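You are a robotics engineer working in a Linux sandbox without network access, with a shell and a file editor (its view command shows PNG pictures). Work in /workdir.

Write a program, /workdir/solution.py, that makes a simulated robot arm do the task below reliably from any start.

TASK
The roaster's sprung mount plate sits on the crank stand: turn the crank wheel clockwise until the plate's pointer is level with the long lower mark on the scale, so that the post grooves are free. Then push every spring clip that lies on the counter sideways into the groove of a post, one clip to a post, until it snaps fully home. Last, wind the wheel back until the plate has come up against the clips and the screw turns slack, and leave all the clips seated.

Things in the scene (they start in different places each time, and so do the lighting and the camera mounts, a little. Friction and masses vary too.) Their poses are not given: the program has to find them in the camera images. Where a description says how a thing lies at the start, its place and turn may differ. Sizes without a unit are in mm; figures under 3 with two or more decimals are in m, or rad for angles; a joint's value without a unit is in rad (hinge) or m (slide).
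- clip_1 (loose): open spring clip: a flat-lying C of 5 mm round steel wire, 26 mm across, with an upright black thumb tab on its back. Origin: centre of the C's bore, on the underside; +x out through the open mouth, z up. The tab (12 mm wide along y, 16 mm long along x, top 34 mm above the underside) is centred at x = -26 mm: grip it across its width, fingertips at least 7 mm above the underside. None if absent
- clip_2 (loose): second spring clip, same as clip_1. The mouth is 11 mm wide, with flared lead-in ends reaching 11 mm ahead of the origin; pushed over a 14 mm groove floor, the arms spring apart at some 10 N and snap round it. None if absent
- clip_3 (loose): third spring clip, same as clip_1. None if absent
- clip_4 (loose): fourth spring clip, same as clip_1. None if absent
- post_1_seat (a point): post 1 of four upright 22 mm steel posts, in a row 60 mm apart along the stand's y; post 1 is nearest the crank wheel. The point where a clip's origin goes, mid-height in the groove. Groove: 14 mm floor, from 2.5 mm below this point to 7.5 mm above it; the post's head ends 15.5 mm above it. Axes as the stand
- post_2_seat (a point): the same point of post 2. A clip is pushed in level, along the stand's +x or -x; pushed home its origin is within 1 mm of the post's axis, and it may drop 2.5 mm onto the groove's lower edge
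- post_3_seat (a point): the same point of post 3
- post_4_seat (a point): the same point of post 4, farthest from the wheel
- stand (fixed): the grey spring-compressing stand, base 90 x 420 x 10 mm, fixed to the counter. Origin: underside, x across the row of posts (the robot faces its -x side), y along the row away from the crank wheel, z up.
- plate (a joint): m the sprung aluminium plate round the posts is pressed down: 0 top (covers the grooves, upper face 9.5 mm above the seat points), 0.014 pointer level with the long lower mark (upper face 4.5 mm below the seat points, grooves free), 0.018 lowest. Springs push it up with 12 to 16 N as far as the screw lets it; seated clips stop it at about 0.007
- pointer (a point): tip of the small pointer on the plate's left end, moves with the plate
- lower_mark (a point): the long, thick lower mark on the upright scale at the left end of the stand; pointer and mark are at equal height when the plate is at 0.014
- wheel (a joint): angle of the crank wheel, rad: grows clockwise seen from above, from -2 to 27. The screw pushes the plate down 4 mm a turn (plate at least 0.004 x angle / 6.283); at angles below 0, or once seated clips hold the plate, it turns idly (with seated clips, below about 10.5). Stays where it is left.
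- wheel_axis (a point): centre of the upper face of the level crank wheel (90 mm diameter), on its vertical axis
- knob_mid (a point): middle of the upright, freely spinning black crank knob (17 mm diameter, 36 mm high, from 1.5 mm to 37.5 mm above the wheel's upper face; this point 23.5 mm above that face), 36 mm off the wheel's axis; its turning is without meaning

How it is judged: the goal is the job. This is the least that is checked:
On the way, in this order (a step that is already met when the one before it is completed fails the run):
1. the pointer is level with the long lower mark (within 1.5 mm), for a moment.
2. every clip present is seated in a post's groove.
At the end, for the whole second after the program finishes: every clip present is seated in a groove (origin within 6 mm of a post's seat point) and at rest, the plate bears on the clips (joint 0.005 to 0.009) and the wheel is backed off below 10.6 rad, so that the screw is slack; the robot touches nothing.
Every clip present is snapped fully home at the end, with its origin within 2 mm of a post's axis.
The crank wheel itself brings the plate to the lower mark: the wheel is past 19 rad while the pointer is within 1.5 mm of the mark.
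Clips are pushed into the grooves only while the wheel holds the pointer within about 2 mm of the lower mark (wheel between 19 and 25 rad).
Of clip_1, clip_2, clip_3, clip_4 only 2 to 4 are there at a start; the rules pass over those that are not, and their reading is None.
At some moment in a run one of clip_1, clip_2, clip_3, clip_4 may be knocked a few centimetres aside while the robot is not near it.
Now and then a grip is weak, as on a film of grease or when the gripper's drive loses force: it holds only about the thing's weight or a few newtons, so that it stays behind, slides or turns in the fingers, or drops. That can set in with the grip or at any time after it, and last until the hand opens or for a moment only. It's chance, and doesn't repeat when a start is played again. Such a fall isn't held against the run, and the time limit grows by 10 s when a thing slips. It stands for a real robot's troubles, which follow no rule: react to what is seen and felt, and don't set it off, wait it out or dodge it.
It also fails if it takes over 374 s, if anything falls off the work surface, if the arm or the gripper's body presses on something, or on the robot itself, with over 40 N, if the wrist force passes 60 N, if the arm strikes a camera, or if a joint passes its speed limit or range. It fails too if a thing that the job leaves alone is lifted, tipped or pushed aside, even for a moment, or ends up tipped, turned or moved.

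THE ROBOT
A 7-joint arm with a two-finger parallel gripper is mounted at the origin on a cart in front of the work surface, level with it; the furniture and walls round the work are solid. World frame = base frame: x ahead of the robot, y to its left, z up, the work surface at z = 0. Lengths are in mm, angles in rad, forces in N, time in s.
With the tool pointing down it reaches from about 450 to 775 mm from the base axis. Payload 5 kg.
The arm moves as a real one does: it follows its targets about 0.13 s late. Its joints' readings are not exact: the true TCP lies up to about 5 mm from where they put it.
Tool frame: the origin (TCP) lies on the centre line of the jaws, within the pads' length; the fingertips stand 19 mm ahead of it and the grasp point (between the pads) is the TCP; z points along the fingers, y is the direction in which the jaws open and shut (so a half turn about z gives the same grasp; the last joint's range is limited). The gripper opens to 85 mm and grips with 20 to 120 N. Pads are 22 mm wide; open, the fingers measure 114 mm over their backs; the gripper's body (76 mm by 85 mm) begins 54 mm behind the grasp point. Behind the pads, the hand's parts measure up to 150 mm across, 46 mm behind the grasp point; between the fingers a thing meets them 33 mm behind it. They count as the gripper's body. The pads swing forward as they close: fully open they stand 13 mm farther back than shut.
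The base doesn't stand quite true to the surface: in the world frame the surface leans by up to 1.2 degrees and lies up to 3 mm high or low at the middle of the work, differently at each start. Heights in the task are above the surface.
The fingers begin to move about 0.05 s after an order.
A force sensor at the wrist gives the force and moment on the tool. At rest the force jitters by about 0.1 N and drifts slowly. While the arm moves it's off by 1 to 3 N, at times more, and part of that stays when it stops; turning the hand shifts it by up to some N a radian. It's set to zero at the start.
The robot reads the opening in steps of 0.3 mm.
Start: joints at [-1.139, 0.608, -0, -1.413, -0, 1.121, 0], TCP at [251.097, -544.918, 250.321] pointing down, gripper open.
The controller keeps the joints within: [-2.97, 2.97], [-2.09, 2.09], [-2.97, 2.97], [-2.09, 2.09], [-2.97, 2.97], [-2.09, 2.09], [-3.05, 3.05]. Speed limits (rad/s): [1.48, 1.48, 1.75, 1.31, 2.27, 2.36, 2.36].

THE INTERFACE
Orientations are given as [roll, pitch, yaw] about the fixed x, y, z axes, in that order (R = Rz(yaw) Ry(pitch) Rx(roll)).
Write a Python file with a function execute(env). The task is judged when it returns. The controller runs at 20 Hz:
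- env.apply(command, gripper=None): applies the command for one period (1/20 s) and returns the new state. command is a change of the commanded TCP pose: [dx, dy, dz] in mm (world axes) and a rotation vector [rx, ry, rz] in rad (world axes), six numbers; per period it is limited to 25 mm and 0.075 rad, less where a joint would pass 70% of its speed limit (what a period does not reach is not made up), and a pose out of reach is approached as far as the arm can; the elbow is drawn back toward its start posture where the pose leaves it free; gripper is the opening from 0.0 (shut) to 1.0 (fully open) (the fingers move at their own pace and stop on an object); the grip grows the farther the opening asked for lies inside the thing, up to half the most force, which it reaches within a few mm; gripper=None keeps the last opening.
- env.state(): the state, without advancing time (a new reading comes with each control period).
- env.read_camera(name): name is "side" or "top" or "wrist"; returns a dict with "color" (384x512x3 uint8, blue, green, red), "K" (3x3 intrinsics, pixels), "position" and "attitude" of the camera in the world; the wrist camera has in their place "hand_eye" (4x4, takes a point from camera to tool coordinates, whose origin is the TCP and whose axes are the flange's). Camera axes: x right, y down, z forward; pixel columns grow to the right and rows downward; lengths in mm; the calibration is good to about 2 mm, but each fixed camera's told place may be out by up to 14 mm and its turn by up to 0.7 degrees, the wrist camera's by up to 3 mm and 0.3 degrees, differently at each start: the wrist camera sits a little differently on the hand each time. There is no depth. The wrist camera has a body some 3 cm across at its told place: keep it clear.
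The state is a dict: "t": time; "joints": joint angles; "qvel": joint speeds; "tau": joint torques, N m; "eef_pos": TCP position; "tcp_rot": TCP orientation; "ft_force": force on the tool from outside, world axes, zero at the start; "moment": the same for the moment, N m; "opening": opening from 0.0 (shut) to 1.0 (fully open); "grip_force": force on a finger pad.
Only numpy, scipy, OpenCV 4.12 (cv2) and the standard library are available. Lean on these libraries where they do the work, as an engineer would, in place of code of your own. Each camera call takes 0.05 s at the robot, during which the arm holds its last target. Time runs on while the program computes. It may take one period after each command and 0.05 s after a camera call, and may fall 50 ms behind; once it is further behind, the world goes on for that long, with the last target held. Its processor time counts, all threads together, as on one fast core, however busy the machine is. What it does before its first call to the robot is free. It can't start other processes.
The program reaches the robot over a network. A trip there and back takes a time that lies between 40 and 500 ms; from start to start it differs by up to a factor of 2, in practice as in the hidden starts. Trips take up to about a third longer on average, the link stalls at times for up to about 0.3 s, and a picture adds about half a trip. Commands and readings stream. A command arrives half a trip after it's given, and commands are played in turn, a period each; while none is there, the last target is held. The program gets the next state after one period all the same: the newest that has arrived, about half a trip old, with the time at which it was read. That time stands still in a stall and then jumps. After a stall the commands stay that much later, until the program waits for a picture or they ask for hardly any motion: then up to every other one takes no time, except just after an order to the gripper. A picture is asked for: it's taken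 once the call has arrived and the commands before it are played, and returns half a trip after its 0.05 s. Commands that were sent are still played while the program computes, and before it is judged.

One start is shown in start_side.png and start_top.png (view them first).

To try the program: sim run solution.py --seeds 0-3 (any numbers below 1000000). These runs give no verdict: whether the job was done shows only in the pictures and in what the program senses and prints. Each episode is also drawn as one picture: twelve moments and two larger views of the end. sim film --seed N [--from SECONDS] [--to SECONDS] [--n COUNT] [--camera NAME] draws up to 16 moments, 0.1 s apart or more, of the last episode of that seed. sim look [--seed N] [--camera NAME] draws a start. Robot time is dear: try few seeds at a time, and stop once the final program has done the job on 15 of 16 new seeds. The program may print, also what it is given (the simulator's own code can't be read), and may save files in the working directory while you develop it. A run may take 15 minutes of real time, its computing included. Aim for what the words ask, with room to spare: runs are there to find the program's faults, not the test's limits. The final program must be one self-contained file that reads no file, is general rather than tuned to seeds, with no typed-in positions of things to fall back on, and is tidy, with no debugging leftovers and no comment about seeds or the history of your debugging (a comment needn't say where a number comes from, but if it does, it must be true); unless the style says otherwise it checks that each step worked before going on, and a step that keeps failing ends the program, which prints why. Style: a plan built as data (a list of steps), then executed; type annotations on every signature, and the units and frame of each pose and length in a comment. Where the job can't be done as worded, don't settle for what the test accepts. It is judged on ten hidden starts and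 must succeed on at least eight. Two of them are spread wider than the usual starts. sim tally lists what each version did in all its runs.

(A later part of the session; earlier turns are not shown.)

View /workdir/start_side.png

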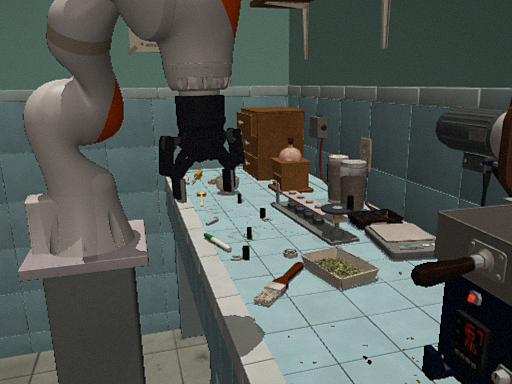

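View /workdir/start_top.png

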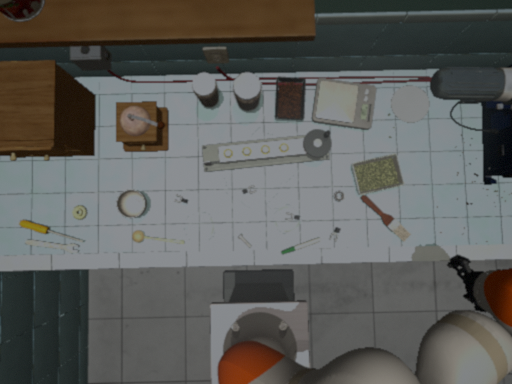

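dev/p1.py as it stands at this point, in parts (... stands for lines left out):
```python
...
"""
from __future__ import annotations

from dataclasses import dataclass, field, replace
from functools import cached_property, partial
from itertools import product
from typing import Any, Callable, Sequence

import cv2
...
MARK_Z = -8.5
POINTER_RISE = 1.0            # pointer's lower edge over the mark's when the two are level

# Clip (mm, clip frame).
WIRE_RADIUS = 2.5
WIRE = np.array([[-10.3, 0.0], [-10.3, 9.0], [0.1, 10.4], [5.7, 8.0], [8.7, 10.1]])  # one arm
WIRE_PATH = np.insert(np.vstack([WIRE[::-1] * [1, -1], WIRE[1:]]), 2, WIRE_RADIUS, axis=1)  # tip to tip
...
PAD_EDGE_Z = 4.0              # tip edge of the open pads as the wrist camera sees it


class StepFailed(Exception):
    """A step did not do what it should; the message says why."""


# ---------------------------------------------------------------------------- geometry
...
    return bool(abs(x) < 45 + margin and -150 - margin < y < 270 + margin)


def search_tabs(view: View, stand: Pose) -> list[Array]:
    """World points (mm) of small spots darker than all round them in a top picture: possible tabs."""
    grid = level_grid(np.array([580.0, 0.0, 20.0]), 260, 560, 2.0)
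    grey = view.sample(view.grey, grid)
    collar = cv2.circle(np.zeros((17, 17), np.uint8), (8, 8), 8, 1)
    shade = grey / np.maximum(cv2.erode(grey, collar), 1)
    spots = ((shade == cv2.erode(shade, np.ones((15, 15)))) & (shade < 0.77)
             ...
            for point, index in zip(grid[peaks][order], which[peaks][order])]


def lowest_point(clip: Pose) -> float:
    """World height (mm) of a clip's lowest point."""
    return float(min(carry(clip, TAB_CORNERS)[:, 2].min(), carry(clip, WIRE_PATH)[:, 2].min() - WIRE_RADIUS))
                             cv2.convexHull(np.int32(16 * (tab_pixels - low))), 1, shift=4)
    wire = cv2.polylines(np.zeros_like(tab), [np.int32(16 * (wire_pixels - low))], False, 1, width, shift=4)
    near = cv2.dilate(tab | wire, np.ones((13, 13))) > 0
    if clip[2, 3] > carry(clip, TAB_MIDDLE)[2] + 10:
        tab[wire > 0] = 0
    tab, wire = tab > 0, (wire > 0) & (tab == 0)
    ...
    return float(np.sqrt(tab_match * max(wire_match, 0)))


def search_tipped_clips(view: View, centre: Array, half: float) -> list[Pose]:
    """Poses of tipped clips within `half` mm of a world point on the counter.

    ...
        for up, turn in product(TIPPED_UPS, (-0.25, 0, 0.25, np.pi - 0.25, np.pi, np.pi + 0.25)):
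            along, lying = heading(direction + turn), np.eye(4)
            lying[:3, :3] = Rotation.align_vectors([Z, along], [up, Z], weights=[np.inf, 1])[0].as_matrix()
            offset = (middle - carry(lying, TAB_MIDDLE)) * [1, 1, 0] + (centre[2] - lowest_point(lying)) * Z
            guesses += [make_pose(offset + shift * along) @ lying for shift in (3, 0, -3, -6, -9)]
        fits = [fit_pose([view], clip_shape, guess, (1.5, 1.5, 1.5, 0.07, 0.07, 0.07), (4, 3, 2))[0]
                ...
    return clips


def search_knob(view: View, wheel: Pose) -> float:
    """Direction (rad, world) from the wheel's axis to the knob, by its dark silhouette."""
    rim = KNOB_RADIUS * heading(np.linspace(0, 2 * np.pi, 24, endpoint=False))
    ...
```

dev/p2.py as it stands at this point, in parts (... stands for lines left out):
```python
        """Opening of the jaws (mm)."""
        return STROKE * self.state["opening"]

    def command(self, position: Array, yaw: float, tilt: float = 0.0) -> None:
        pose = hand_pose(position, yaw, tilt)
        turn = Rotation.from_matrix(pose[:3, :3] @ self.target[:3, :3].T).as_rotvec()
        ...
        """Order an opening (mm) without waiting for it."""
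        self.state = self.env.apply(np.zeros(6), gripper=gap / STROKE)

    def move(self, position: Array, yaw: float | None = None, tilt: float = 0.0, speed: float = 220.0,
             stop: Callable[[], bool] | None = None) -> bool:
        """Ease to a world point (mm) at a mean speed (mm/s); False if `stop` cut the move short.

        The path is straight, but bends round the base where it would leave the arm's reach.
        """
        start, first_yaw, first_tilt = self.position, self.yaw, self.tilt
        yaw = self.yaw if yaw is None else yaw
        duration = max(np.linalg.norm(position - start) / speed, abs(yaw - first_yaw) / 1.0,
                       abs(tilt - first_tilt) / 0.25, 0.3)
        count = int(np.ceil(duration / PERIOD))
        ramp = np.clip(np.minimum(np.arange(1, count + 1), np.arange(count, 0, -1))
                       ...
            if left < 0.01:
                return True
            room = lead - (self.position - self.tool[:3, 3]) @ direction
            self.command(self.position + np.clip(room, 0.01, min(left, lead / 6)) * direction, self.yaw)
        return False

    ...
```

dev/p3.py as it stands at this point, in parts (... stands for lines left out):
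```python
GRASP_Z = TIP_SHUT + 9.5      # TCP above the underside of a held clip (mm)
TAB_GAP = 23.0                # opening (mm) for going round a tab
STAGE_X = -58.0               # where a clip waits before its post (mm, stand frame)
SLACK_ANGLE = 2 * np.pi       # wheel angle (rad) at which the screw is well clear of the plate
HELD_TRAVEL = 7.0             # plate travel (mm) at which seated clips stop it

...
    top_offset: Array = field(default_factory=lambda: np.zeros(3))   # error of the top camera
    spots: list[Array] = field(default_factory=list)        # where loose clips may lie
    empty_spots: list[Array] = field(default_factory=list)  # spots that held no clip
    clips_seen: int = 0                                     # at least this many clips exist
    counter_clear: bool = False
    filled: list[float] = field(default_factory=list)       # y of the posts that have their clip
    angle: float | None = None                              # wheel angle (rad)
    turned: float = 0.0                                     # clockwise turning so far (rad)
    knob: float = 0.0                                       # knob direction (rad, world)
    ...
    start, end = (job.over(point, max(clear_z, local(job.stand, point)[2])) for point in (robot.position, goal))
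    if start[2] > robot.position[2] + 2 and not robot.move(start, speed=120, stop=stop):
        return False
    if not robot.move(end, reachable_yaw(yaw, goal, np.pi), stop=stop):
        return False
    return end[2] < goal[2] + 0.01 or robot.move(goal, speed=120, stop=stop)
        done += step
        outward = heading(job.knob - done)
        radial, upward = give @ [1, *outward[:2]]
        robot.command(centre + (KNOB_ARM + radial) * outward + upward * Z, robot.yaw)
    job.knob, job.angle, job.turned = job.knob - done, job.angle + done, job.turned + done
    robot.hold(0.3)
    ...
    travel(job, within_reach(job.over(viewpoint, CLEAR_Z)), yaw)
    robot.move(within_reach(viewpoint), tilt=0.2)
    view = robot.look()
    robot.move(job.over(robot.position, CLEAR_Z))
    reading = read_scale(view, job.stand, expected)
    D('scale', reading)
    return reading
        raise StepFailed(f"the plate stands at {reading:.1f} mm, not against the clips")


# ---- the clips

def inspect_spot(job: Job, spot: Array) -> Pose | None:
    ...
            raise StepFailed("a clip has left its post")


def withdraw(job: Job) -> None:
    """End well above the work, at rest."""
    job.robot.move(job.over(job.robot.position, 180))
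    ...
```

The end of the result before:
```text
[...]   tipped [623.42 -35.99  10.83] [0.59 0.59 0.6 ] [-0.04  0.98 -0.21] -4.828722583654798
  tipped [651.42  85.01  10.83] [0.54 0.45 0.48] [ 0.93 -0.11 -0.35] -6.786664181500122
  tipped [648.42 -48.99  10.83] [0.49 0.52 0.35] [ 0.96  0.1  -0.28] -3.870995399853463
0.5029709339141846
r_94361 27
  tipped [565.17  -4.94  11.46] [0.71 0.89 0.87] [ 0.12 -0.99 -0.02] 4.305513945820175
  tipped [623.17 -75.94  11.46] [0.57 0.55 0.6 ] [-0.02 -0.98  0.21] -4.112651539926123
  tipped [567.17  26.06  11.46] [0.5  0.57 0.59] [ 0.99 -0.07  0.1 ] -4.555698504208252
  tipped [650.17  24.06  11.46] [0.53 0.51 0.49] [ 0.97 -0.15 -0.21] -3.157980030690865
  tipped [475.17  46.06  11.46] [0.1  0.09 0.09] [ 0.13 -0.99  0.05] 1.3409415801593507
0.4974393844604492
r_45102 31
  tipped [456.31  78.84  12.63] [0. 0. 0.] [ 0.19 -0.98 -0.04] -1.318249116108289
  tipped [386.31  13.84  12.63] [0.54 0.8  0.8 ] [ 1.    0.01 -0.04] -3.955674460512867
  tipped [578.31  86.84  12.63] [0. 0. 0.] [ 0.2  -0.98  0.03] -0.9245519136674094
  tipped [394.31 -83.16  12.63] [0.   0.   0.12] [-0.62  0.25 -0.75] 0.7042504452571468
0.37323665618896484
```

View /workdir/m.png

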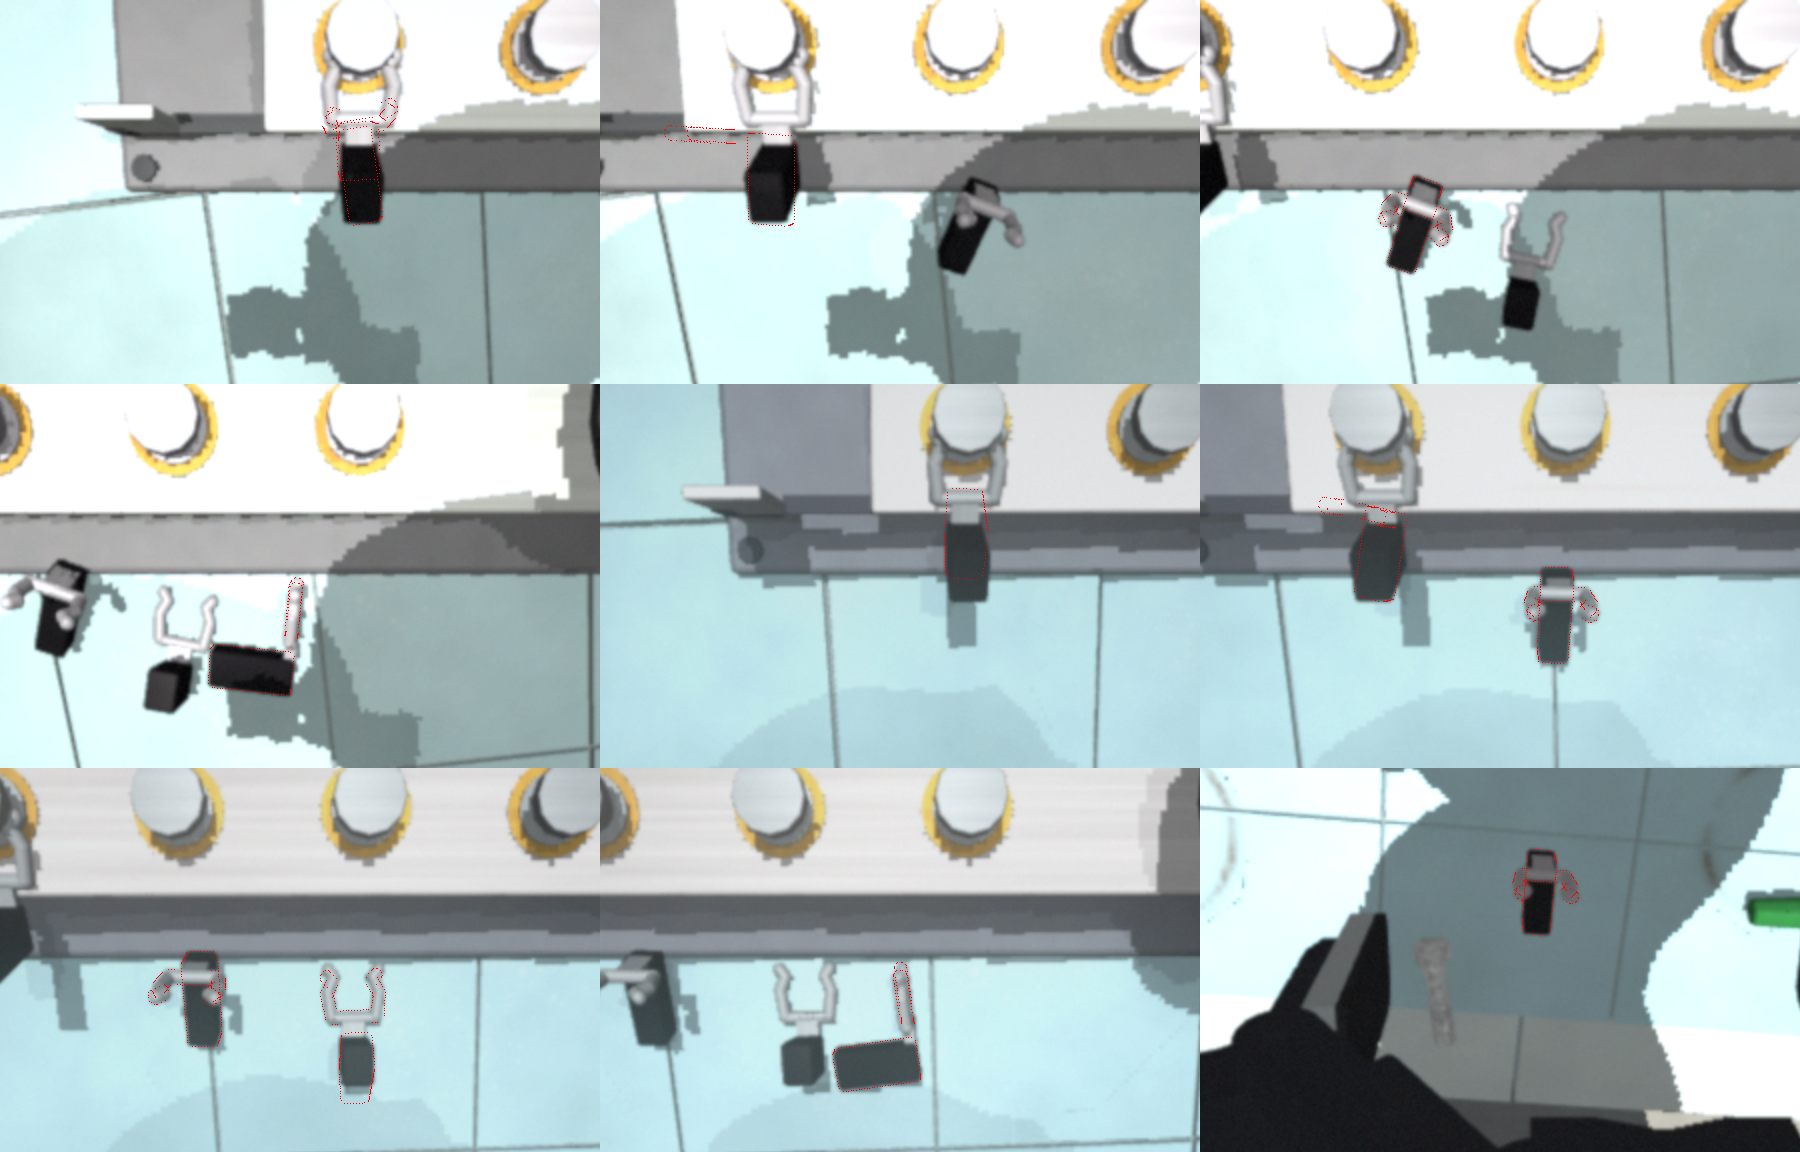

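```bash
cd /workdir; python3 - <<'E'
s=open('dev/p1.py').read()
a=s.index('def search_tipped_clips');b=s.index('def search_knob')
s=s[:a]+'''def search_tipped_clip(view: View, centre: Array, half: float, stand: Pose) -> Pose | None:
    """Pose of a tipped clip within `half` mm of a world point on the counter, if there is one.

    Every dark patch that could be a lying tab is tried in each way that a clip can rest.
    """
    grid = level_grid(centre + 12 * Z, half, half, 1.0)
    grey = view.sample(view.grey, grid)
    around = cv2.morphologyEx(grey, cv2.MORPH_CLOSE, np.ones((27, 27)))
    patches: list[tuple[Array, float]] = []      # world point (mm), grey level that bounds the black
    for ratio in (0.3, 0.45, 0.6):
        mask = cv2.morphologyEx((grey < ratio * around).astype(np.uint8), cv2.MORPH_OPEN, np.ones((7, 7)))
        for contour in cv2.findContours(mask, cv2.RETR_EXTERNAL, cv2.CHAIN_APPROX_NONE)[0]:
            (column, row), sides, _ = cv2.minAreaRect(contour)
            cell = round(row), round(column)
            if (10 < max(sides) < 48 and min(sides) < 28 and not on_stand(stand, grid[cell], 4)
                    and all(level_distance(grid[cell], other) > 4 for other, _ in patches)):
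                patches.append((grid[cell], grey[cell] + min(0.3 * (around[cell] - grey[cell]), 22)))

    counter = np.percentile(view.sample(view.warm, grid), 30)
    best_score, best = 0.62, None
    for middle, level in sorted(patches, key=lambda patch: level_distance(patch[0], centre))[:6]:
        score = partial(likeness, view, view.grey < level, (view.grey > level) & (view.warm > counter + 0.4))
        guesses = []
        for up, along in product(TIPPED_UPS, heading(np.radians(np.arange(0.0, 360.0, 15.0)))):
            lying = np.eye(4)
            lying[:3, :3] = Rotation.align_vectors([Z, along], [up, Z], weights=[np.inf, 1])[0].as_matrix()
            offset = (middle - carry(lying, TAB_MIDDLE)) * [1, 1, 0] + (centre[2] - lowest_point(lying)) * Z
            guesses += [make_pose(offset - shift * along) @ lying for shift in (0, 4, 8)]
        for guess in sorted(guesses, key=score)[-4:]:
            clip, _ = fit_pose([view], clip_shape, guess, (1.5, 1.5, 1.5, 0.07, 0.07, 0.07), (4, 3, 2))
            if score(clip) > best_score:
                best_score, best = score(clip), clip
                D('  tipped', middle, best_score, clip[2, :3], lowest_point(clip) - centre[2])
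    return best


'''+s[b:]
s=s.replace('''def search_tabs(view: View, stand: Pose) -> list[Array]:
    """World points (mm) of small spots darker than all round them in a top picture: possible tabs."""''','''def search_tabs(view: View, stand: Pose, radius: int = 16) -> list[Array]:
    """Possible tabs (world, mm) in a top picture: spots darker than all of a circle (mm) round them."""''')
s=s.replace("cv2.circle(np.zeros((17, 17), np.uint8), (8, 8), 8, 1)","cv2.circle(np.zeros((radius + 1,) * 2, np.uint8), (radius // 2,) * 2, radius // 2, 1)")
open('dev/p1.py','w').write(s)

s=open('dev/p2.py').read()
s=s.replace("def command(self, position: Array, yaw: float, tilt: float = 0.0)","def command(self, position: Array, yaw: float, tilt: float)")
s=s.replace("yaw: float | None = None, tilt: float = 0.0, speed: float = 220.0,\n             stop:","yaw: float | None = None, tilt: float | None = None,\n             speed: float = 220.0, stop:")
s=s.replace("        yaw = self.yaw if yaw is None else yaw\n","        yaw = first_yaw if yaw is None else yaw\n        tilt = first_tilt if tilt is None else tilt\n").replace("first_tilt) / 0.25","first_tilt) / 0.35")
s=s.replace("            self.command(self.position + np.clip(room, 0.01, min(left, lead / 6)) * direction, self.yaw)","            step = np.clip(room, 0.01, min(left, lead / 6))\n            self.command(self.position + step * direction, self.yaw, self.tilt)")
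open('dev/p2.py','w').write(s)

s=open('dev/p3.py').read()
s=s.replace("upward * Z, robot.yaw)","upward * Z, robot.yaw, 0.0)").replace("robot.move(end, reachable_yaw(yaw, goal, np.pi), stop=stop)","robot.move(end, reachable_yaw(yaw, goal, np.pi), 0.0, stop=stop)")
s=s.replace("    robot.move(job.over(robot.position, CLEAR_Z))\n    reading","    robot.move(job.over(robot.position, CLEAR_Z), tilt=0.0)\n    reading")
s=s.replace('''    clips_seen: int''','''    clearings: list[Array] = field(default_factory=list)    # points on the counter where clips lay
    clips_seen: int''')
s=s.replace('''    angle: float | None''','''    doubtful: bool = False                                  # a clip may hang on the post in work
    angle: float | None''')
s=s.replace("    counter_clear: bool = False\n","    scans: int = 0                                          # fruitless top pictures in a row\n")
a=s.index('# ---- the clips');b=s.index('def withdraw')
s=s[:a]+'''# ---- finding the clips

def inspect_spot(job: Job, spot: Array) -> list[Pose]:
    """Rough poses of the clips round a world point (mm), the nearest first."""
    view = look_down(job, spot)
    centre, clips = job.over(spot, -SEAT_HEIGHT), []
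    for guess in search_clips(view, centre, 90):
        clip, share = fit_pose([view], clip_shape, guess, (3, 3, 0, 0, 0, 0.1), (4, 3, 2))
        if share > 0.4: D('  cand', clip[:3, 3], share)
        if share > 0.65 and not on_stand(job.stand, tab_of(clip), 0):
            clips.append(clip)
    if not clips and job.clips_seen > len(job.filled):
        tipped = search_tipped_clip(view, centre, 110, job.stand)
        clips = [] if tipped is None else [tipped]
    return sorted(clips, key=lambda clip: level_distance(tab_of(clip), spot))


def rescan(job: Job) -> list[Array]:
    """Move aside and list the places (world, mm) where a clip may still lie."""
    travel(job, job.home, bearing(job.home))
    top = job.robot.look("top", settle=0.2)
    missing = job.clips_seen > len(job.filled)
    spots = [spot + job.top_offset
             for spot in search_tabs(top, make_pose(-job.top_offset) @ job.stand, 26 if missing else 16)]
    if missing:     # the top camera cannot tell a tab from the stand's dark base
        spots += [job.at(-70, y, -SEAT_HEIGHT) for y in (-40, 60, 160)]
    D('rescan', np.array(spots))
    return [spot for spot in spots if all(level_distance(spot, empty) > 12 for empty in job.empty_spots)]


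def find_loose_clips(job: Job) -> list[Pose]:
    """Rough poses of a loose clip and of its neighbours; none once the counter is seen to be clear."""
    while job.spots or not job.scanned:
        if not job.spots:
            job.spots, job.scanned = rescan(job), True
            continue
        spot = min(job.spots, key=partial(level_distance, job.robot.position))
        clips = inspect_spot(job, spot)
        if clips:
            spot = min(job.spots, key=partial(level_distance, tab_of(clips[0])))
        job.spots = [other for other in job.spots if other is not spot]
        if clips:
            job.clips_seen, job.scanned = max(job.clips_seen, len(job.filled) + len(clips)), False
            return clips
        job.empty_spots.append(spot)
    return []


def measure_clip(view: View, guess: Pose, height_leeway: float) -> Pose:
    """Pose of an upright clip from a close picture of its wire; its height may be out (mm)."""
    clip, share = fit_pose([view], wire_shape, guess, (3, 3, height_leeway, 0, 0, 0.1), (8, 5, 3, 2, 2))
    D('  clip', local(guess, clip[:3, 3]), share)
    if share < 0.55:
        raise StepFailed("the clip is not where it should be")
    return clip


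def clip_at_post(job: Job, view: View, post: float) -> Pose | None:
    """Pose of the clip on the post at this y (mm, stand frame), snapped home or only hanging there."""
    guesses = (make_pose((0, post, 0)), make_pose((0, post, -1), (0, -0.15, 0)),
               make_pose((-13, post, -1), (0, -0.3, 0)))
    clip, share = max((fit_pose([view], tab_shape, job.stand @ guess, (2, 2, 1, 0, 0.05, 0.05), (8, 5, 3, 2))
                       for guess in guesses), key=lambda fit: fit[1])
    D('  at post', post, local(job.stand, tab_of(clip)), local(job.stand, clip[:3, 3]), share)
    return clip if share > 0.55 else None


def is_home(job: Job, clip: Pose | None, post: float) -> bool:
    """Whether a clip's tab is as near to the post's axis as only a snapped clip's can be."""
    return clip is not None and level_distance(tab_of(clip), job.at(0, post, 0)) < 32


# ---- handling a clip

def headroom(job: Job, hand: Pose, gap: float, tabs: Sequence[Array]) -> float:
    """Least height (mm) of the hand over the stand and over other clips' tabs (world points)."""
    rims = np.array([(11, gap / 2 + 9, TIP_SHUT), (14, gap / 2 + 15, 0), (14, gap / 2 + 33, -24), (14, 66, -72)])
    rims = np.vstack([np.linspace(a, b, 6) for a, b in zip(rims, rims[1:])] + [(38, 43, -54), (45, 45, -150)])
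    signs = np.array(list(product((-1, 0, 1), (-1, -0.8, 0.8, 1), (1,))))
    camera = CAMERA_BODY + 17 * np.array(list(product((-1, 1), repeat=3)))
    points = carry(hand, np.vstack([(rims[:, None] * signs).reshape(-1, 3), camera]))
    x, y, z = local(job.stand, points).T
    blocks = STAND_BLOCKS + [(-38, -18, post - 7, post + 7, 34) for post in job.filled]
    discs = [(job.at(*WHEEL), 45, WHEEL[2] + HUB_RISE),
             (job.at(*WHEEL) + KNOB_ARM * heading(job.knob), KNOB_RADIUS, WHEEL[2] + KNOB_SPAN[1]),
             *((tab, 11, TAB_HIGH[2] - SEAT_HEIGHT) for tab in tabs)]
    rooms = [z[(x > x0 - 2) & (x < x1 + 2) & (y > y0 - 2) & (y < y1 + 2)] - top for x0, x1, y0, y1, top in blocks]
    rooms += [z[np.hypot(*(points - centre)[:, :2].T) < radius + 2] - top for centre, radius, top in discs]
    return float(np.concatenate(rooms).min(initial=100))


def shut_jaws(job: Job, gap: float) -> View:
    """Shut the jaws, which stand `gap` mm open round a tab; a grip felt to be weak is taken anew."""
    robot = job.robot
    for _ in range(3):
        robot.hold(0.15)
        robot.set_gap(0)
        view = robot.look(settle=0.6 + gap / 200, touching=True)
        D('  grip', robot.gap, robot.state['grip_force'], robot.force, robot.tool[:3, 3])
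        if robot.gap < 8:
            raise StepFailed("the jaws shut on nothing")
        if robot.state["grip_force"] > 35:
            return view
        print("The grip is weak: taking a new one.")
        robot.set_gap(gap)
        robot.hold(0.5)
    raise StepFailed("the grip stays weak")


def let_go(job: Job, gap: float = TAB_GAP) -> None:
    """Open to `gap` (mm) and draw the fingers straight back."""
    robot = job.robot
    robot.set_gap(gap)
    robot.hold(0.5)
    robot.move(robot.position - 40 * robot.target[:3, 2], speed=100)
    if robot.tilt:
        robot.move(robot.position + 40 * Z, tilt=0.0)


def feel_down(job: Job, depth: float) -> None:
    """Sink by up to `depth` (mm), until the fingers or what they hold meet something."""
    robot = job.robot
    robot.look()
    rest = robot.force
    if not robot.creep(robot.position - depth * Z, 1.1, lambda: robot.force[2] - rest[2] > 4):
        robot.look(settle=0.1, touching=True)
        D('  felt', robot.force - rest, robot.tool[:3, 3])
        robot.move(robot.tool[:3, 3])


def carry_clip(job: Job, goal: Array, yaw: float) -> None:
    """Carry the held clip to a TCP point (world, mm): low, unless the way leads by the stand."""
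    way = local(job.stand, np.linspace(job.robot.position, goal, 20))
    free = way[:, 0].max() < -72 and np.hypot(*(way - WHEEL)[:, :2].T).min() > 128
    if not travel(job, goal, yaw, GRASP_Z if free else CLEAR_Z, stop=lambda: job.robot.gap < 6):
        raise StepFailed("the clip slipped out of the jaws")


def best_clearing(job: Job, clearings: Sequence[Array], tabs: Sequence[Array],
                  tilts: Sequence[float]) -> tuple[Array, float]:
    """The point on the counter (world, mm) and hand yaw with most room for these hand tilts."""
    def merit(choice: tuple[Array, float]) -> float:
        point, yaw = choice
        hands = [hand_pose(point + 25 * Z, yaw, tilt) for tilt in tilts]
        room = min(headroom(job, hand, TAB_GAP, tabs) for hand in hands)
        stretch = min(np.linalg.norm(carry(hand, WRIST) - SHOULDER) for hand in hands)
        outlying = max(abs(hand_part[1]) for hand in hands for hand_part in (hand[:3, 3], carry(hand, CAMERA_BODY)))
        return min(room, 20) + min(stretch - REACH[0] - 15, 0) - 0.02 * outlying

    return max(product(clearings, np.radians(np.arange(0.0, 360.0, 15.0))), key=merit)


def put_down(job: Job, tabs: Sequence[Array] = ()) -> None:
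    """Stand a badly held, roughly upright clip on a clear part of the counter."""
    point, yaw = best_clearing(job, job.clearings, [*tabs, *job.spots], [0.0])
    carry_clip(job, point + (GRASP_Z + 15) * Z, yaw)
    feel_down(job, 17)


def grip_beside(job: Job, clip: Pose, tabs: Sequence[Array]) -> tuple[int, float]:
    """Grip the tab of a clip however it lies, across whichever sides leave the hand room.

    Returns the clip axis (0 to 2) that lies along the jaws, and the opening (mm) that frees it.
    """
    robot = job.robot
    floor = job.over(tab_of(clip), -SEAT_HEIGHT)[2]
    for axis, shift, side in product((1, 0, 2), (0, -6, 6), (-1, 1)):
        gap = (TAB_HIGH - TAB_LOW)[axis] + 13
        yaw = bearing(clip[:3, axis]) + side * np.pi / 2
        grip = carry(clip, TAB_MIDDLE + (0 if axis == 2 else 4) * Z) + shift * heading(yaw)
        grip[2] = floor + TIP_SHUT + 4
        if abs(clip[2, axis]) < 0.6 and headroom(job, hand_pose(grip, yaw), gap, tabs) > 0:
            break
    else:
        raise StepFailed("a clip lies where the hand has no room")
    D('  beside', axis, shift, side, local(job.stand, grip))
    robot.set_gap(gap)
    travel(job, grip + 45 * Z, yaw)
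    seen, share = fit_pose([robot.look()], clip_shape, clip, (2, 2, 2, 0.03, 0.03, 0.03), (8, 5, 3, 2))
    D('  refit', tab_of(seen) - tab_of(clip), share)
    if share > 0.5:
        grip[:2] += (tab_of(seen) - tab_of(clip))[:2]
    robot.move(grip + 4 * Z, speed=50)
    feel_down(job, 13)
    robot.move(robot.position + 4 * Z)
    shut_jaws(job, gap)
    return axis, gap


def rearrange(job: Job, clip: Pose, tabs: Sequence[Array]) -> None:
    """Take a tipped or hemmed-in clip to a clearing, and stand it up there.

    The hand grips it leaning one way, leans as far the other way, and lets it settle.
    """
    robot = job.robot
    tipped = clip[2, 2] < 0.8
    axis, gap = grip_beside(job, clip, tabs)
    floor = robot.position - (TIP_SHUT + 4) * Z
    clip = make_pose((floor[2] - lowest_point(clip)) * Z) @ clip
    held = np.linalg.inv(robot.target) @ clip
    lean = float(np.copysign(RIGHTING_TILT, held[0, 2])) if tipped and axis != 2 else 0.0
    point, yaw = best_clearing(job, job.clearings or [floor], [*tabs, *job.spots], [lean, -lean])
    D('  clearing', point, yaw, lean)
    carry_clip(job, point + (TIP_SHUT + 8) * Z, yaw)
    feel_down(job, 7)
    if lean:
        def pivot(height: float, tilt: float) -> Array:
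            """TCP point (world, mm) that puts the pads' front part at a height over the clearing."""
            return point + height * Z - 11 * hand_pose(point, robot.yaw, tilt)[:3, 2]

        robot.set_gap(gap)
        robot.hold(0.5)
        clip = robot.target @ held
        robot.move(robot.position + 4 * Z)
        robot.move(pivot(19, lean), tilt=lean)
        feel_down(job, 3)
        robot.move(robot.position + 0.5 * Z)
        shut_jaws(job, gap)
        held = np.linalg.inv(robot.target) @ clip
        robot.move(pivot(52, lean), speed=60)
        robot.move(pivot(52, -lean), tilt=-lean)
        robot.move(robot.position + (point[2] + 6 - lowest_point(robot.target @ held)) * Z, speed=50)
        feel_down(job, 10)
    let_go(job, gap + 4)


def grasp_clip(job: Job, clip: Pose) -> Pose:
    """Shut the jaws on a clip's tab, camera on the mouth's side. Returns the pose clip to tool."""
    robot = job.robot
    robot.set_gap(TAB_GAP)
    travel(job, carry(clip, (TAB_X, 0, GRASP_Z + 38)), yaw_of(clip))
    clip = measure_clip(robot.look(), clip, 2.7)
    grasp = carry(clip, (TAB_X, 0, GRASP_Z))
    robot.move(grasp + 30 * Z, robot.yaw + wrap(yaw_of(clip) - robot.yaw))
    robot.move(grasp, speed=60)
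    clip = measure_clip(shut_jaws(job, TAB_GAP), clip, 1)
    job.clearings.append(carry(clip, TAB_X * X))
    return np.linalg.inv(robot.tool) @ clip


def push_home(job: Job, post: float, held: Pose) -> None:
    """From the waiting place, push the held clip (`held`: clip to tool) onto a post."""
    robot = job.robot
    view = robot.look()
    clip = measure_clip(view, robot.tool @ held, 0)
    if abs(local(robot.tool @ held, clip[:3, 3])[0]) > 0.5:
        raise StepFailed("the clip has shifted in the jaws")
    stand, share = fit_pose([view], partial(ring_shape, [post], PLATE_TOP_Z - MARK_TRAVEL), job.stand,
                            (3, 3, 0, 0, 0, 0), (6, 4, 2, 2))
    D('  post', local(job.stand, stand[:3, 3]), share, held[:3, 3])
    if share < 0.62:
        job.doubtful = True
        raise StepFailed("the post is not to be seen, or is not free")
    seat = stand @ make_pose(post * Y)
    home, forward = robot.tool[:3, 3] + seat[:3, 3] - clip[:3, 3], seat[:3, 0]
    waiting, rest = robot.position, robot.force

    def resisted(limit: float) -> bool:
        return bool(np.linalg.norm(robot.force - rest) > limit)

    robot.move(home - 21 * forward, speed=60)
    robot.hold(0.25)
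    if robot.creep(home - 1.5 * forward, 3.0, lambda: resisted(16) or robot.gap < 6):
        robot.creep(home + 3 * forward, 2.0, partial(resisted, 8))
    short = tab_shortfall(robot.look(settle=0.2, touching=True), seat)
    D('  push', (robot.tool[:3, 3] - home) @ seat[:3, :3], (robot.force - rest) @ seat[:3, :3], short, robot.gap)
    if short > 2 or (home - robot.tool[:3, 3]) @ forward > 3 or robot.gap < 6:
        robot.move(waiting, speed=30)
        robot.look(settle=0.6)
        job.doubtful = robot.gap < 6
        raise StepFailed("the clip did not snap home")
    robot.move(robot.tool[:3, 3] - 0.5 * forward)


@contextmanager
def handling(job: Job) -> Iterator[None]:
    """If handling a clip fails, note where to look for it and get the hand clear."""
    try:
        yield
    except StepFailed:
        job.spots.append(job.robot.tool[:3, 3])
        let_go(job, max(job.robot.gap + 10, TAB_GAP))
        raise


def settle_doubt(job: Job, post: float) -> None:
    """Look at a post after a failed push: accept a snapped clip, take off one that only hangs."""
    robot = job.robot
    clip = clip_at_post(job, look_down(job, job.at(TAB_X, post, 0), 100), post)
    if is_home(job, clip, post):
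        job.filled.append(post)
    elif clip is not None:
        with handling(job):
            robot.set_gap(TAB_GAP)
            travel(job, job.over(tab_of(clip), 19), job.yaw, 60)
            shut_jaws(job, TAB_GAP)
            robot.move(robot.position - 42 * job.stand[:3, 0] + 2 * Z, speed=30)
            put_down(job)
        job.spots.append(robot.position)
        let_go(job)
    job.doubtful = False


def graspable_clip(job: Job) -> tuple[Pose, list[Array]] | None:
    """An upright loose clip with room for the hand and its neighbours' tabs (world, mm), if any is left."""
    for _ in range(4):
        clips = find_loose_clips(job)
        if not clips:
            return None
        clip, tabs = clips[0], [tab_of(other) for other in clips[1:]]
        hand = hand_pose(carry(clip, (TAB_X, 0, GRASP_Z)), yaw_of(clip))
        if clip[2, 2] > 0.8 and headroom(job, hand, TAB_GAP, tabs) > 0:
            return clip, tabs
        print("A clip lies tipped over or hemmed in: moving it.")
        with handling(job):
            rearrange(job, clip, tabs)
        job.spots.append(job.robot.position)
    raise StepFailed("a clip will not stand up")


def fill_post(job: Job, post: float) -> None:
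    """Take a loose clip, if any is left, and snap it onto the post at this y (mm, stand frame)."""
    robot = job.robot
    if job.doubtful:
        settle_doubt(job, post)
    found = None if post in job.filled else graspable_clip(job)
    if found is None:
        return
    clip, tabs = found
    with handling(job):
        held = grasp_clip(job, clip)
        carry_clip(job, job.at(STAGE_X - held[0, 3], post, held[2, 3]), job.yaw)
        try:
            push_home(job, post, held)
        except StepFailed:
            if robot.gap > 6:
                put_down(job, tabs)
            raise
        robot.set_gap(TAB_GAP + 5)
        if not is_home(job, clip_at_post(job, robot.look(settle=0.7), post), post):
            job.doubtful = True
            raise StepFailed("the clip did not stay on the post")
    job.filled.append(post)
    robot.move(robot.position + 40 * Z, speed=100)


def check_clips(job: Job) -> None:
    """See that no clip has gone missing and that each is still on its post."""
    if len(job.filled) < max(job.clips_seen, 2):
        raise StepFailed("a clip is nowhere to be found")
    for first in range(0, len(job.filled), 2):
        posts = job.filled[first:first + 2]
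        view = look_down(job, job.at(TAB_X, float(np.mean(posts)), 0), 100)
        if not all([is_home(job, clip_at_post(job, view, post), post) for post in posts]):
            raise StepFailed("a clip has left its post")


'''+s[b:]
s=s.replace("    scans: int = 0                                          # fruitless top pictures in a row\n","    scanned: bool = False                                   # top picture taken since the last find\n")
s=s.replace("SLACK_ANGLE =","RIGHTING_TILT = 0.66          # hand tilt (rad) either way for standing a tipped clip up\nSLACK_ANGLE =")
open('dev/p3.py','w').write(s)

s=open('dev/p1.py').read()
s=s.replace("from dataclasses","from contextlib import contextmanager\nfrom dataclasses").replace("Any, Callable, Sequence","Any, Callable, Iterator, Sequence")
s=s.replace('''
# Clip (mm''','''STAND_BLOCKS = [              # obstacles as x from, x to, y from, y to, top
    (-45, 45, -150, 270, -42),    # base
    (-25, 25, -110, 212, -4),     # lowered plate
    (-11, 11, -11, 191, HEAD_Z),  # posts
    (-26, -21, 212, 262, 42),     # pointer and scale
]

# Clip (mm''')
s=s.replace('''

class StepFailed''','''CAMERA_BODY = np.array([68.0, -17.0, -123.0])
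WRIST = np.array([0.0, 0.0, -280.0])          # the arm's wrist centre
SHOULDER = np.array([0.0, 0.0, 360.0])        # mm, world frame


class StepFailed''')
s=s.replace('''def lowest_point''','''def tab_of(clip: Pose) -> Array:
    """World point (mm) of the middle of a clip's tab."""
    return carry(clip, TAB_MIDDLE)


def lowest_point''').replace("carry(clip, TAB_MIDDLE)[2] + 10","tab_of(clip)[2] + 10").replace("carry(lying, TAB_MIDDLE)","tab_of(lying)")
open('dev/p1.py','w').write(s)
E
cat > dev/inject.py <<'E'

# dev only: let the clip slide out at chosen moments
_drops=[]
_ph=push_home; _cc=carry_clip
def push_home(job,post,held):
    if _drops and _drops[0] is not None:
        x=_drops.pop(0); r=job.robot; D('INJECT',x)
        if x>-50:
            mv=r.move
            def move(p,*a,**k):
                r.move=mv; mv(job.at(x-held[0,3],post,held[2,3]),speed=40); r.hold(.3); r.set_gap(12.6); r.hold(1.2)
                if x>-18: r.set_gap(20); r.hold(.5); mv(r.position+45*Z); 
                r.set_gap(0); r.hold(.5)
                if x>-18: r.look(); job.doubtful=True; raise StepFailed('injected hang')
                mv(p,*a,**k)
            r.move=move
        else:
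            r.move(job.at(x-held[0,3],post,held[2,3])); r.set_gap(12.6 if x>-70 else 30); r.hold(1.2); r.set_gap(0); r.hold(.8)
    elif _drops: _drops.pop(0)
    _ph(job,post,held)
E
cat > dev/goi.sh <<'E'
cd /workdir; cat dev/p1.py dev/p2.py dev/p3.py dev/inject.py > dev/run.py; echo "_drops[:]=$2" >> dev/run.py; cat dev/rec.py >> dev/run.py; sim run dev/run.py --seeds $1
E
bash dev/goi.sh 12 "[-14,None,-24]"; bash dev/goi.sh 19 "[-58,None,None,-110]"
```

```text
seed 12: ran (229.03 s, 3.78 s of it while the program computed)
  peaks (forces smoothed over 0.04 s; joint_speed as a share of its limit): {'wrist_N': 38.76, 'joint_speed': 0.57}
  printed:
    [8.8 #3] pads [ 1.54  1.04 -1.09] 0.97
    [8.9 #3] stand [588.96  39.47  55.05] 0.04 0.94
    [8.9 #3] spots [[431.46 105.47  20.  ]
     [503.46 187.47  20.  ]]
    [10.7 #4] wheel [  -0.08 -105.78   35.  ] 1.0 -0.46 -0.51
    [27.9 #6] crank 22.45 15.37 16.07 [ 0.37 -0.27  0.32 -0.19  0.72 -0.23]
    [29.8 #7] wheel [  -0.14 -105.81   35.  ] 1.0 21.98 -0.01
    [35.1 #8] scale 13.88
    [39.6 #9]   cand [454.34 100.38   2.06] 0.98
    [39.6 #9]   cand [475.31 179.1    2.06] 0.98
    [44.9 #10]   clip [-3.38  0.31 -2.49] 0.96
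    [47.0 #11]   grip 10.94 59.71 [-2.77  0.57  8.83] [503.56 187.3   28.23]
    [47.0 #11]   clip [ 0.28 -0.35  0.86] 0.96
    [51.2 #11] INJECT -14
    [52.1 #12]   clip [-0.03 -0.02  0.  ] 0.96
    [52.1 #12]   post [-0.92  0.8  -0.  ] 0.96 [26.31  0.32 27.8 ]
    put a clip on post 4, try 1 of 5: injected hang
    [60.0 #14]   at post 180.0 [-43.51 179.68   4.92] [-13.75 179.9   -3.96] 1.0
    [62.1 #15]   grip 11.82 2.58 [-0.23 -0.07  0.4 ] [537.6  217.11  72.89]
    The grip is weak: taking a new one.
    [64.0 #16]   grip 11.53 12.22 [-0.15 -0.08  0.09] [537.61 217.09  72.89]
    The grip is weak: taking a new one.
    [65.9 #17]   grip 10.64 61.17 [-0.44 -0.84  2.58] [537.64 217.09  72.94]
    [77.9 #19]   felt [-3.67 -1.2  22.45] [503.28 187.66  33.46]
    [84.3 #20]   cand [454.28 100.41   2.06] 0.98
    [84.3 #20]   cand [464.61 187.42   2.06] 0.98
    [89.3 #21]   clip [-3.5  -0.18 -2.98] 0.95
    [91.5 #22]   grip 10.94 59.47 [-1.91  0.36  6.77] [494.14 187.36  27.7 ]
    [91.5 #22]   clip [ 0.34 -0.36  0.79] 0.96
    [96.3 #23]   clip [-0.03 -0.06 -0.  ] 0.95
    [96.3 #23]   post [-0.93  0.8  -0.  ] 0.96 [26.37  0.33 27.82]
    [103.7 #24]   push [ 1.74 -0.06 -0.36] [-14.27  -0.04   2.88] -1.75 10.94
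    [105.2 #25]   at post 180.0 [-29.09 180.1   11.16] [ -2.11 180.04  -4.24] 1.0
    [107.5 #26]   cand [454.25 100.2    1.88] 0.98
    [111.9 #27]   clip [-2.64  0.72 -2.53] 0.96
    [114.2 #28]   grip 10.94 60.09 [-2.45 -1.   11.52] [472.18 122.55  28.02]
    [114.2 #28]   clip [ 0.23 -0.26  0.93] 0.96
    [117.3 #28] INJECT -24
    [118.2 #29]   clip [-0.02  0.05 -0.  ] 0.96
    [118.2 #29]   post [0.04 0.1  0.  ] 0.93 [26.23  0.35 27.74]
    [122.5 #30]   push [-20.98   0.01   0.01] [-0.29  0.09  0.57] 5.0 0.0
    put a clip on post 3, try 1 of 5: the clip did not snap home
    [127.9 #32]   at post 120.0 [-49.63 125.15   6.97] [-19.46 126.    -0.41] 0.35
    [129.8 #33]   tipped [517.52 158.83  14.27] 0.63 [-0.75  0.07 -0.66] 4.73
    [129.8 #33]   tipped [517.52 158.83  14.27] 0.74 [ 0.98 -0.   -0.2 ] -5.86
    A clip lies tipped over or hemmed in: moving it.
    [129.8 #33]   beside 1 -6 -1 [-70.35 120.41 -29.04]
    [132.3 #34]   refit [ 0.59 -2.37  4.19] 0.36
    [138.4 #36]   felt [-9.26 -3.22 37.14] [513.57 156.43  21.  ]
    [140.4 #37]   grip 10.35 59.45 [-1.83 -0.02  3.48] [513.53 156.45  25.05]
    [140.4 #37]   clearing [471.75 122.59   0.29] 4.45 -0.66
    [148.5 #39]   felt [-4.19 -2.16 23.72] [471.87 122.55  23.57]
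    [155.4 #41]   grip 9.76 59.23 [-0.49  1.09  3.97] [473.52 129.16  25.61]
    [162.6 #43]   felt [-2.71 -3.79 22.79] [470.13 116.32  41.51]
    [169.3 #44]   cand [463.75  98.06   2.67] 0.98
    [173.0 #45]   clip [-2.53 -0.17 -3.16] 0.96
    [175.2 #46]   grip 10.94 60.02 [-2.47 -0.59 10.54] [471.96 125.4   28.17]
    [175.2 #46]   clip [ 0.18 -0.39  0.96] 0.96
    [178.9 #47]   clip [-0.01  0.06 -0.  ] 0.96
    [178.9 #47]   post [ 0.06  0.13 -0.  ] 0.97 [26.2   0.39 27.7 ]
    [185.0 #48]   push [ 1.24 -0.06 -0.43] [-15.75   0.38   3.16] -1.5 10.94
    [186.7 #49]   at post 120.0 [-28.16 119.35  12.49] [ -1.25 120.22  -3.  ] 1.0
    [193.7 #51] rescan []
    [198.7 #52]   at post 180.0 [-27.99 180.31  10.94] [ -0.24 179.78  -3.  ] 1.0
    [198.7 #52]   at post 120.0 [-28.03 118.72   9.69] [ -0.22 120.23  -4.07] 1.0
    [201.1 #53] wheel [  -0.09 -105.77   35.  ] 1.0 21.98 0.0
    [214.6 #55] crank -15.7 15.37 24.64 [ 0.38 -0.15  0.31  0.76  0.66 -0.51]
    [216.3 #56] wheel [  -0.16 -105.82   35.  ] 1.0 6.29 0.01
    [221.5 #57] scale 7.0
    [226.1 #58]   at post 180.0 [-26.4  180.78  16.24] [ -0.47 180.37  -0.87] 1.0
    [226.1 #58]   at post 120.0 [-26.22 118.93  15.94] [ -0.28 119.41  -1.14] 1.0
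    Done: 2 clips seated, the plate against them, the screw slack.
    /workdir/data/r_53412.pkl
seed 12 drawn, picture: /workdir/pics/film_18_12.png
1 run
seed 19: ran (249.17 s, 4.2 s of it while the program computed)
  peaks (forces smoothed over 0.04 s; joint_speed as a share of its limit): {'wrist_N': 37.86, 'joint_speed': 0.7}
  printed:
    [8.8 #3] pads [-0.29 -0.33  0.47] 0.64
    [8.8 #3] stand [606.1  -18.88  54.29] -0.35 0.83
    [8.9 #3] spots [[438.6    3.12  20.  ]
     [448.6  269.12  20.  ]
     [476.6   93.12  20.  ]]
    [10.7 #4] wheel [   0.53 -105.66   35.  ] 1.0 -0.56 -0.21
    [28.3 #6] crank 22.55 15.37 22.45 [ 0.33 -0.1   0.66 -0.4   0.64  0.44]
    [30.1 #7] wheel [   0.46 -105.62   35.  ] 1.0 21.95 -0.04
    [35.3 #8] scale 13.88
    [40.1 #9]   cand [418.63 277.45   5.21] 0.98
    [44.1 #10]   clip [-1.1  -1.36 -3.4 ] 0.96
    [46.3 #11]   grip 11.82 3.08 [ 0.15 -0.1   0.05] [420.17 250.36  30.32]
    The grip is weak: taking a new one.
    [48.3 #12]   grip 11.53 15.57 [0.1  0.11 0.36] [420.17 250.36  30.32]
    The grip is weak: taking a new one.
    [50.3 #13]   grip 10.64 59.89 [-1.19 -0.46  5.03] [420.17 250.38  30.4 ]
    [50.3 #13]   clip [-0.07 -0.62  0.32] 0.95
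    [53.0 #13] INJECT -58
    [56.5 #14]   clip [ 6.28  3.13 -0.  ] 0.13
    put a clip on post 4, try 1 of 5: the clip is not where it should be
    [59.4 #15]   cand [608.71 172.64   4.72] 0.98
    [59.4 #15]   cand [501.76  89.67   4.72] 0.95
    [61.7 #16]   clip [-0.76 -0.02 -1.55] 0.96
    [64.0 #17]   grip 10.94 59.92 [-1.24 -1.01  6.21] [583.58 181.52  31.86]
    [64.0 #17]   clip [ 0.13 -0.45  0.72] 0.96
    [66.0 #18]   clip [0.01 0.01 0.  ] 0.96
    [66.0 #18]   post [-1.02  0.41  0.  ] 1.0 [26.03  0.45 27.97]
    [72.4 #19]   push [ 2.89 -0.05  0.01] [-1.56 -1.54  1.51] 9.25 10.64
    [87.1 #22]   felt [-0.35 -0.86 13.05] [583.75 181.17  34.49]
    put a clip on post 4, try 2 of 5: the clip did not snap home
    [94.4 #23]   cand [501.58  89.88   4.73] 0.94
    [94.4 #23]   cand [568.88 181.46   4.73] 0.99
    [99.9 #24]   clip [-2.21 -0.54 -0.28] 0.96
    [102.2 #25]   grip 10.64 59.86 [-0.99 -0.39  4.94] [597.14 181.76  33.08]
    [102.2 #25]   clip [ 0.1  -0.43  0.37] 0.96
    [107.5 #26]   clip [-0.16  0.03  0.  ] 0.96
    [107.5 #26]   post [-1.41  0.44 -0.  ] 0.97 [26.14  0.42 28.26]
    [114.2 #27]   push [ 1.98  0.05 -0.27] [-11.24  -0.87   2.34] -2.25 10.64
    [115.8 #28]   at post 180.0 [-29.81 180.8   10.79] [ -2.76 180.03  -4.45] 1.0
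    [119.1 #29]   cand [462.64  -6.27   3.11] 0.98
    [119.1 #29]   cand [501.82  88.38   3.11] 0.98
    [121.4 #30]   clip [-0.86  0.1  -2.76] 0.96
    [123.7 #31]   grip 10.94 60.05 [-2.69 -0.81 13.08] [475.49  93.38  29.06]
    [123.7 #31]   clip [ 0.01 -0.44  0.79] 0.96
    [124.9 #31] INJECT -110
    [128.3 #32]   clip [ 1.15 -5.13 -0.  ] 0.2
    put a clip on post 3, try 1 of 5: the clip is not where it should be
    [131.3 #33]   cand [644.03 163.56   3.91] 0.55
    [131.4 #33]   tipped [512.67  97.21  15.91] 0.8 [ 0.08  1.   -0.01] 3.05
    [131.4 #33]   tipped [512.67  97.21  15.91] 0.85 [0.09 0.99 0.08] -0.57
    [131.4 #33]   tipped [512.67  97.21  15.91] 0.89 [ 0.17  0.98 -0.05] -2.53
    A clip lies tipped over or hemmed in: moving it.
    [131.4 #33]   beside 0 0 -1 [-126.3    71.86  -28.95]
    [134.4 #34]   refit [0.32 1.29 1.38] 0.66
    [142.0 #36]   felt [-8.85 -2.78 36.87] [513.01  93.72  21.54]
    [144.1 #37]   grip 14.48 57.54 [-0.03 -0.79  3.54] [513.13  93.67  25.64]
    [144.1 #37]   clearing [475.36  92.96   1.14] 4.45 0.66
    [148.7 #39]   felt [-5.69 -2.22 26.81] [475.48  92.9   24.4 ]
    [155.7 #41]   grip 13.89 58.51 [ 0.05 -0.02  2.15] [473.66  86.53  26.41]
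    [165.6 #43]   felt [-2.19  2.8  18.84] [477.09  99.4   31.6 ]
    [172.2 #44]   cand [500.95  91.01   3.53] 0.98
    [174.4 #45]   clip [-0.76 -0.05 -3.15] 0.95
    [176.7 #46]   grip 10.94 59.75 [-1.68  0.31  7.49] [474.46  94.52  29.01]
    [176.7 #46]   clip [-0.05 -0.4   0.67] 0.96
    [178.8 #47]   clip [ 0.01 -0.05 -0.  ] 0.96
    [178.8 #47]   post [-0.7  0.4  0. ] 0.96 [25.9   0.43 27.97]
    [185.1 #48]   push [ 1.38  0.02 -0.4 ] [-16.17   0.25   2.29] -1.5 10.94
    [186.8 #49]   at post 120.0 [-29.33 120.68  10.7 ] [ -2.17 120.01  -4.36] 1.0
    [190.3 #50]   cand [462.77  -7.11   1.79] 0.98
    [192.4 #51]   clip [-0.9   0.13 -2.7 ] 0.96
    [194.7 #52]   grip 10.94 60.22 [-3.56  0.27 16.34] [437.41   1.76  27.78]
    [194.7 #52]   clip [-0.06 -0.45  0.41] 0.96
    [197.0 #53]   clip [ 0.02 -0.    0.  ] 0.96
    [197.0 #53]   post [-0.41  0.29 -0.  ] 1.0 [25.91  0.45 28.29]
    [203.2 #54]   push [ 1.53 -0.01 -0.43] [-15.63   1.01   1.93] -1.75 10.64
    [204.9 #55]   at post 60.0 [-28.99  59.96  11.09] [-2.03 59.96 -4.34] 1.0
    [209.7 #56] rescan []
    [214.7 #57]   at post 180.0 [-27.85 180.82  13.89] [ -0.23 179.7   -0.28] 1.0
    [214.8 #57]   at post 120.0 [-28.05 120.4   10.99] [ -0.31 120.14  -3.  ] 1.0
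    [216.9 #58]   at post 60.0 [-27.79  59.93  10.98] [-0.06 60.48 -3.  ] 1.0
    [219.0 #59] wheel [   0.48 -105.67   35.  ] 1.0 21.95 0.0
    [232.6 #61] crank -15.67 15.08 19.45 [0.39 0.07 0.59 0.71 0.62 0.22]
    [234.3 #62] wheel [   0.4  -105.62   35.  ] 1.0 6.32 0.03
    [239.7 #63] scale 7.08
    [244.1 #64]   at post 180.0 [-26.52 181.07  17.32] [ -0.55 180.17   0.3 ] 1.0
    [244.2 #64]   at post 120.0 [-26.35 120.07  16.06] [ -0.47 119.14  -1.11] 1.0
    [246.3 #65]   at post 60.0 [-26.03  59.65  16.1 ] [-0.07 60.09 -0.96] 1.0
    Done: 3 clips seated, the plate against them, the screw slack.
    /workdir/data/r_33526.pkl
seed 19 drawn, picture: /workdir/pics/film_19_19.png
1 run
```

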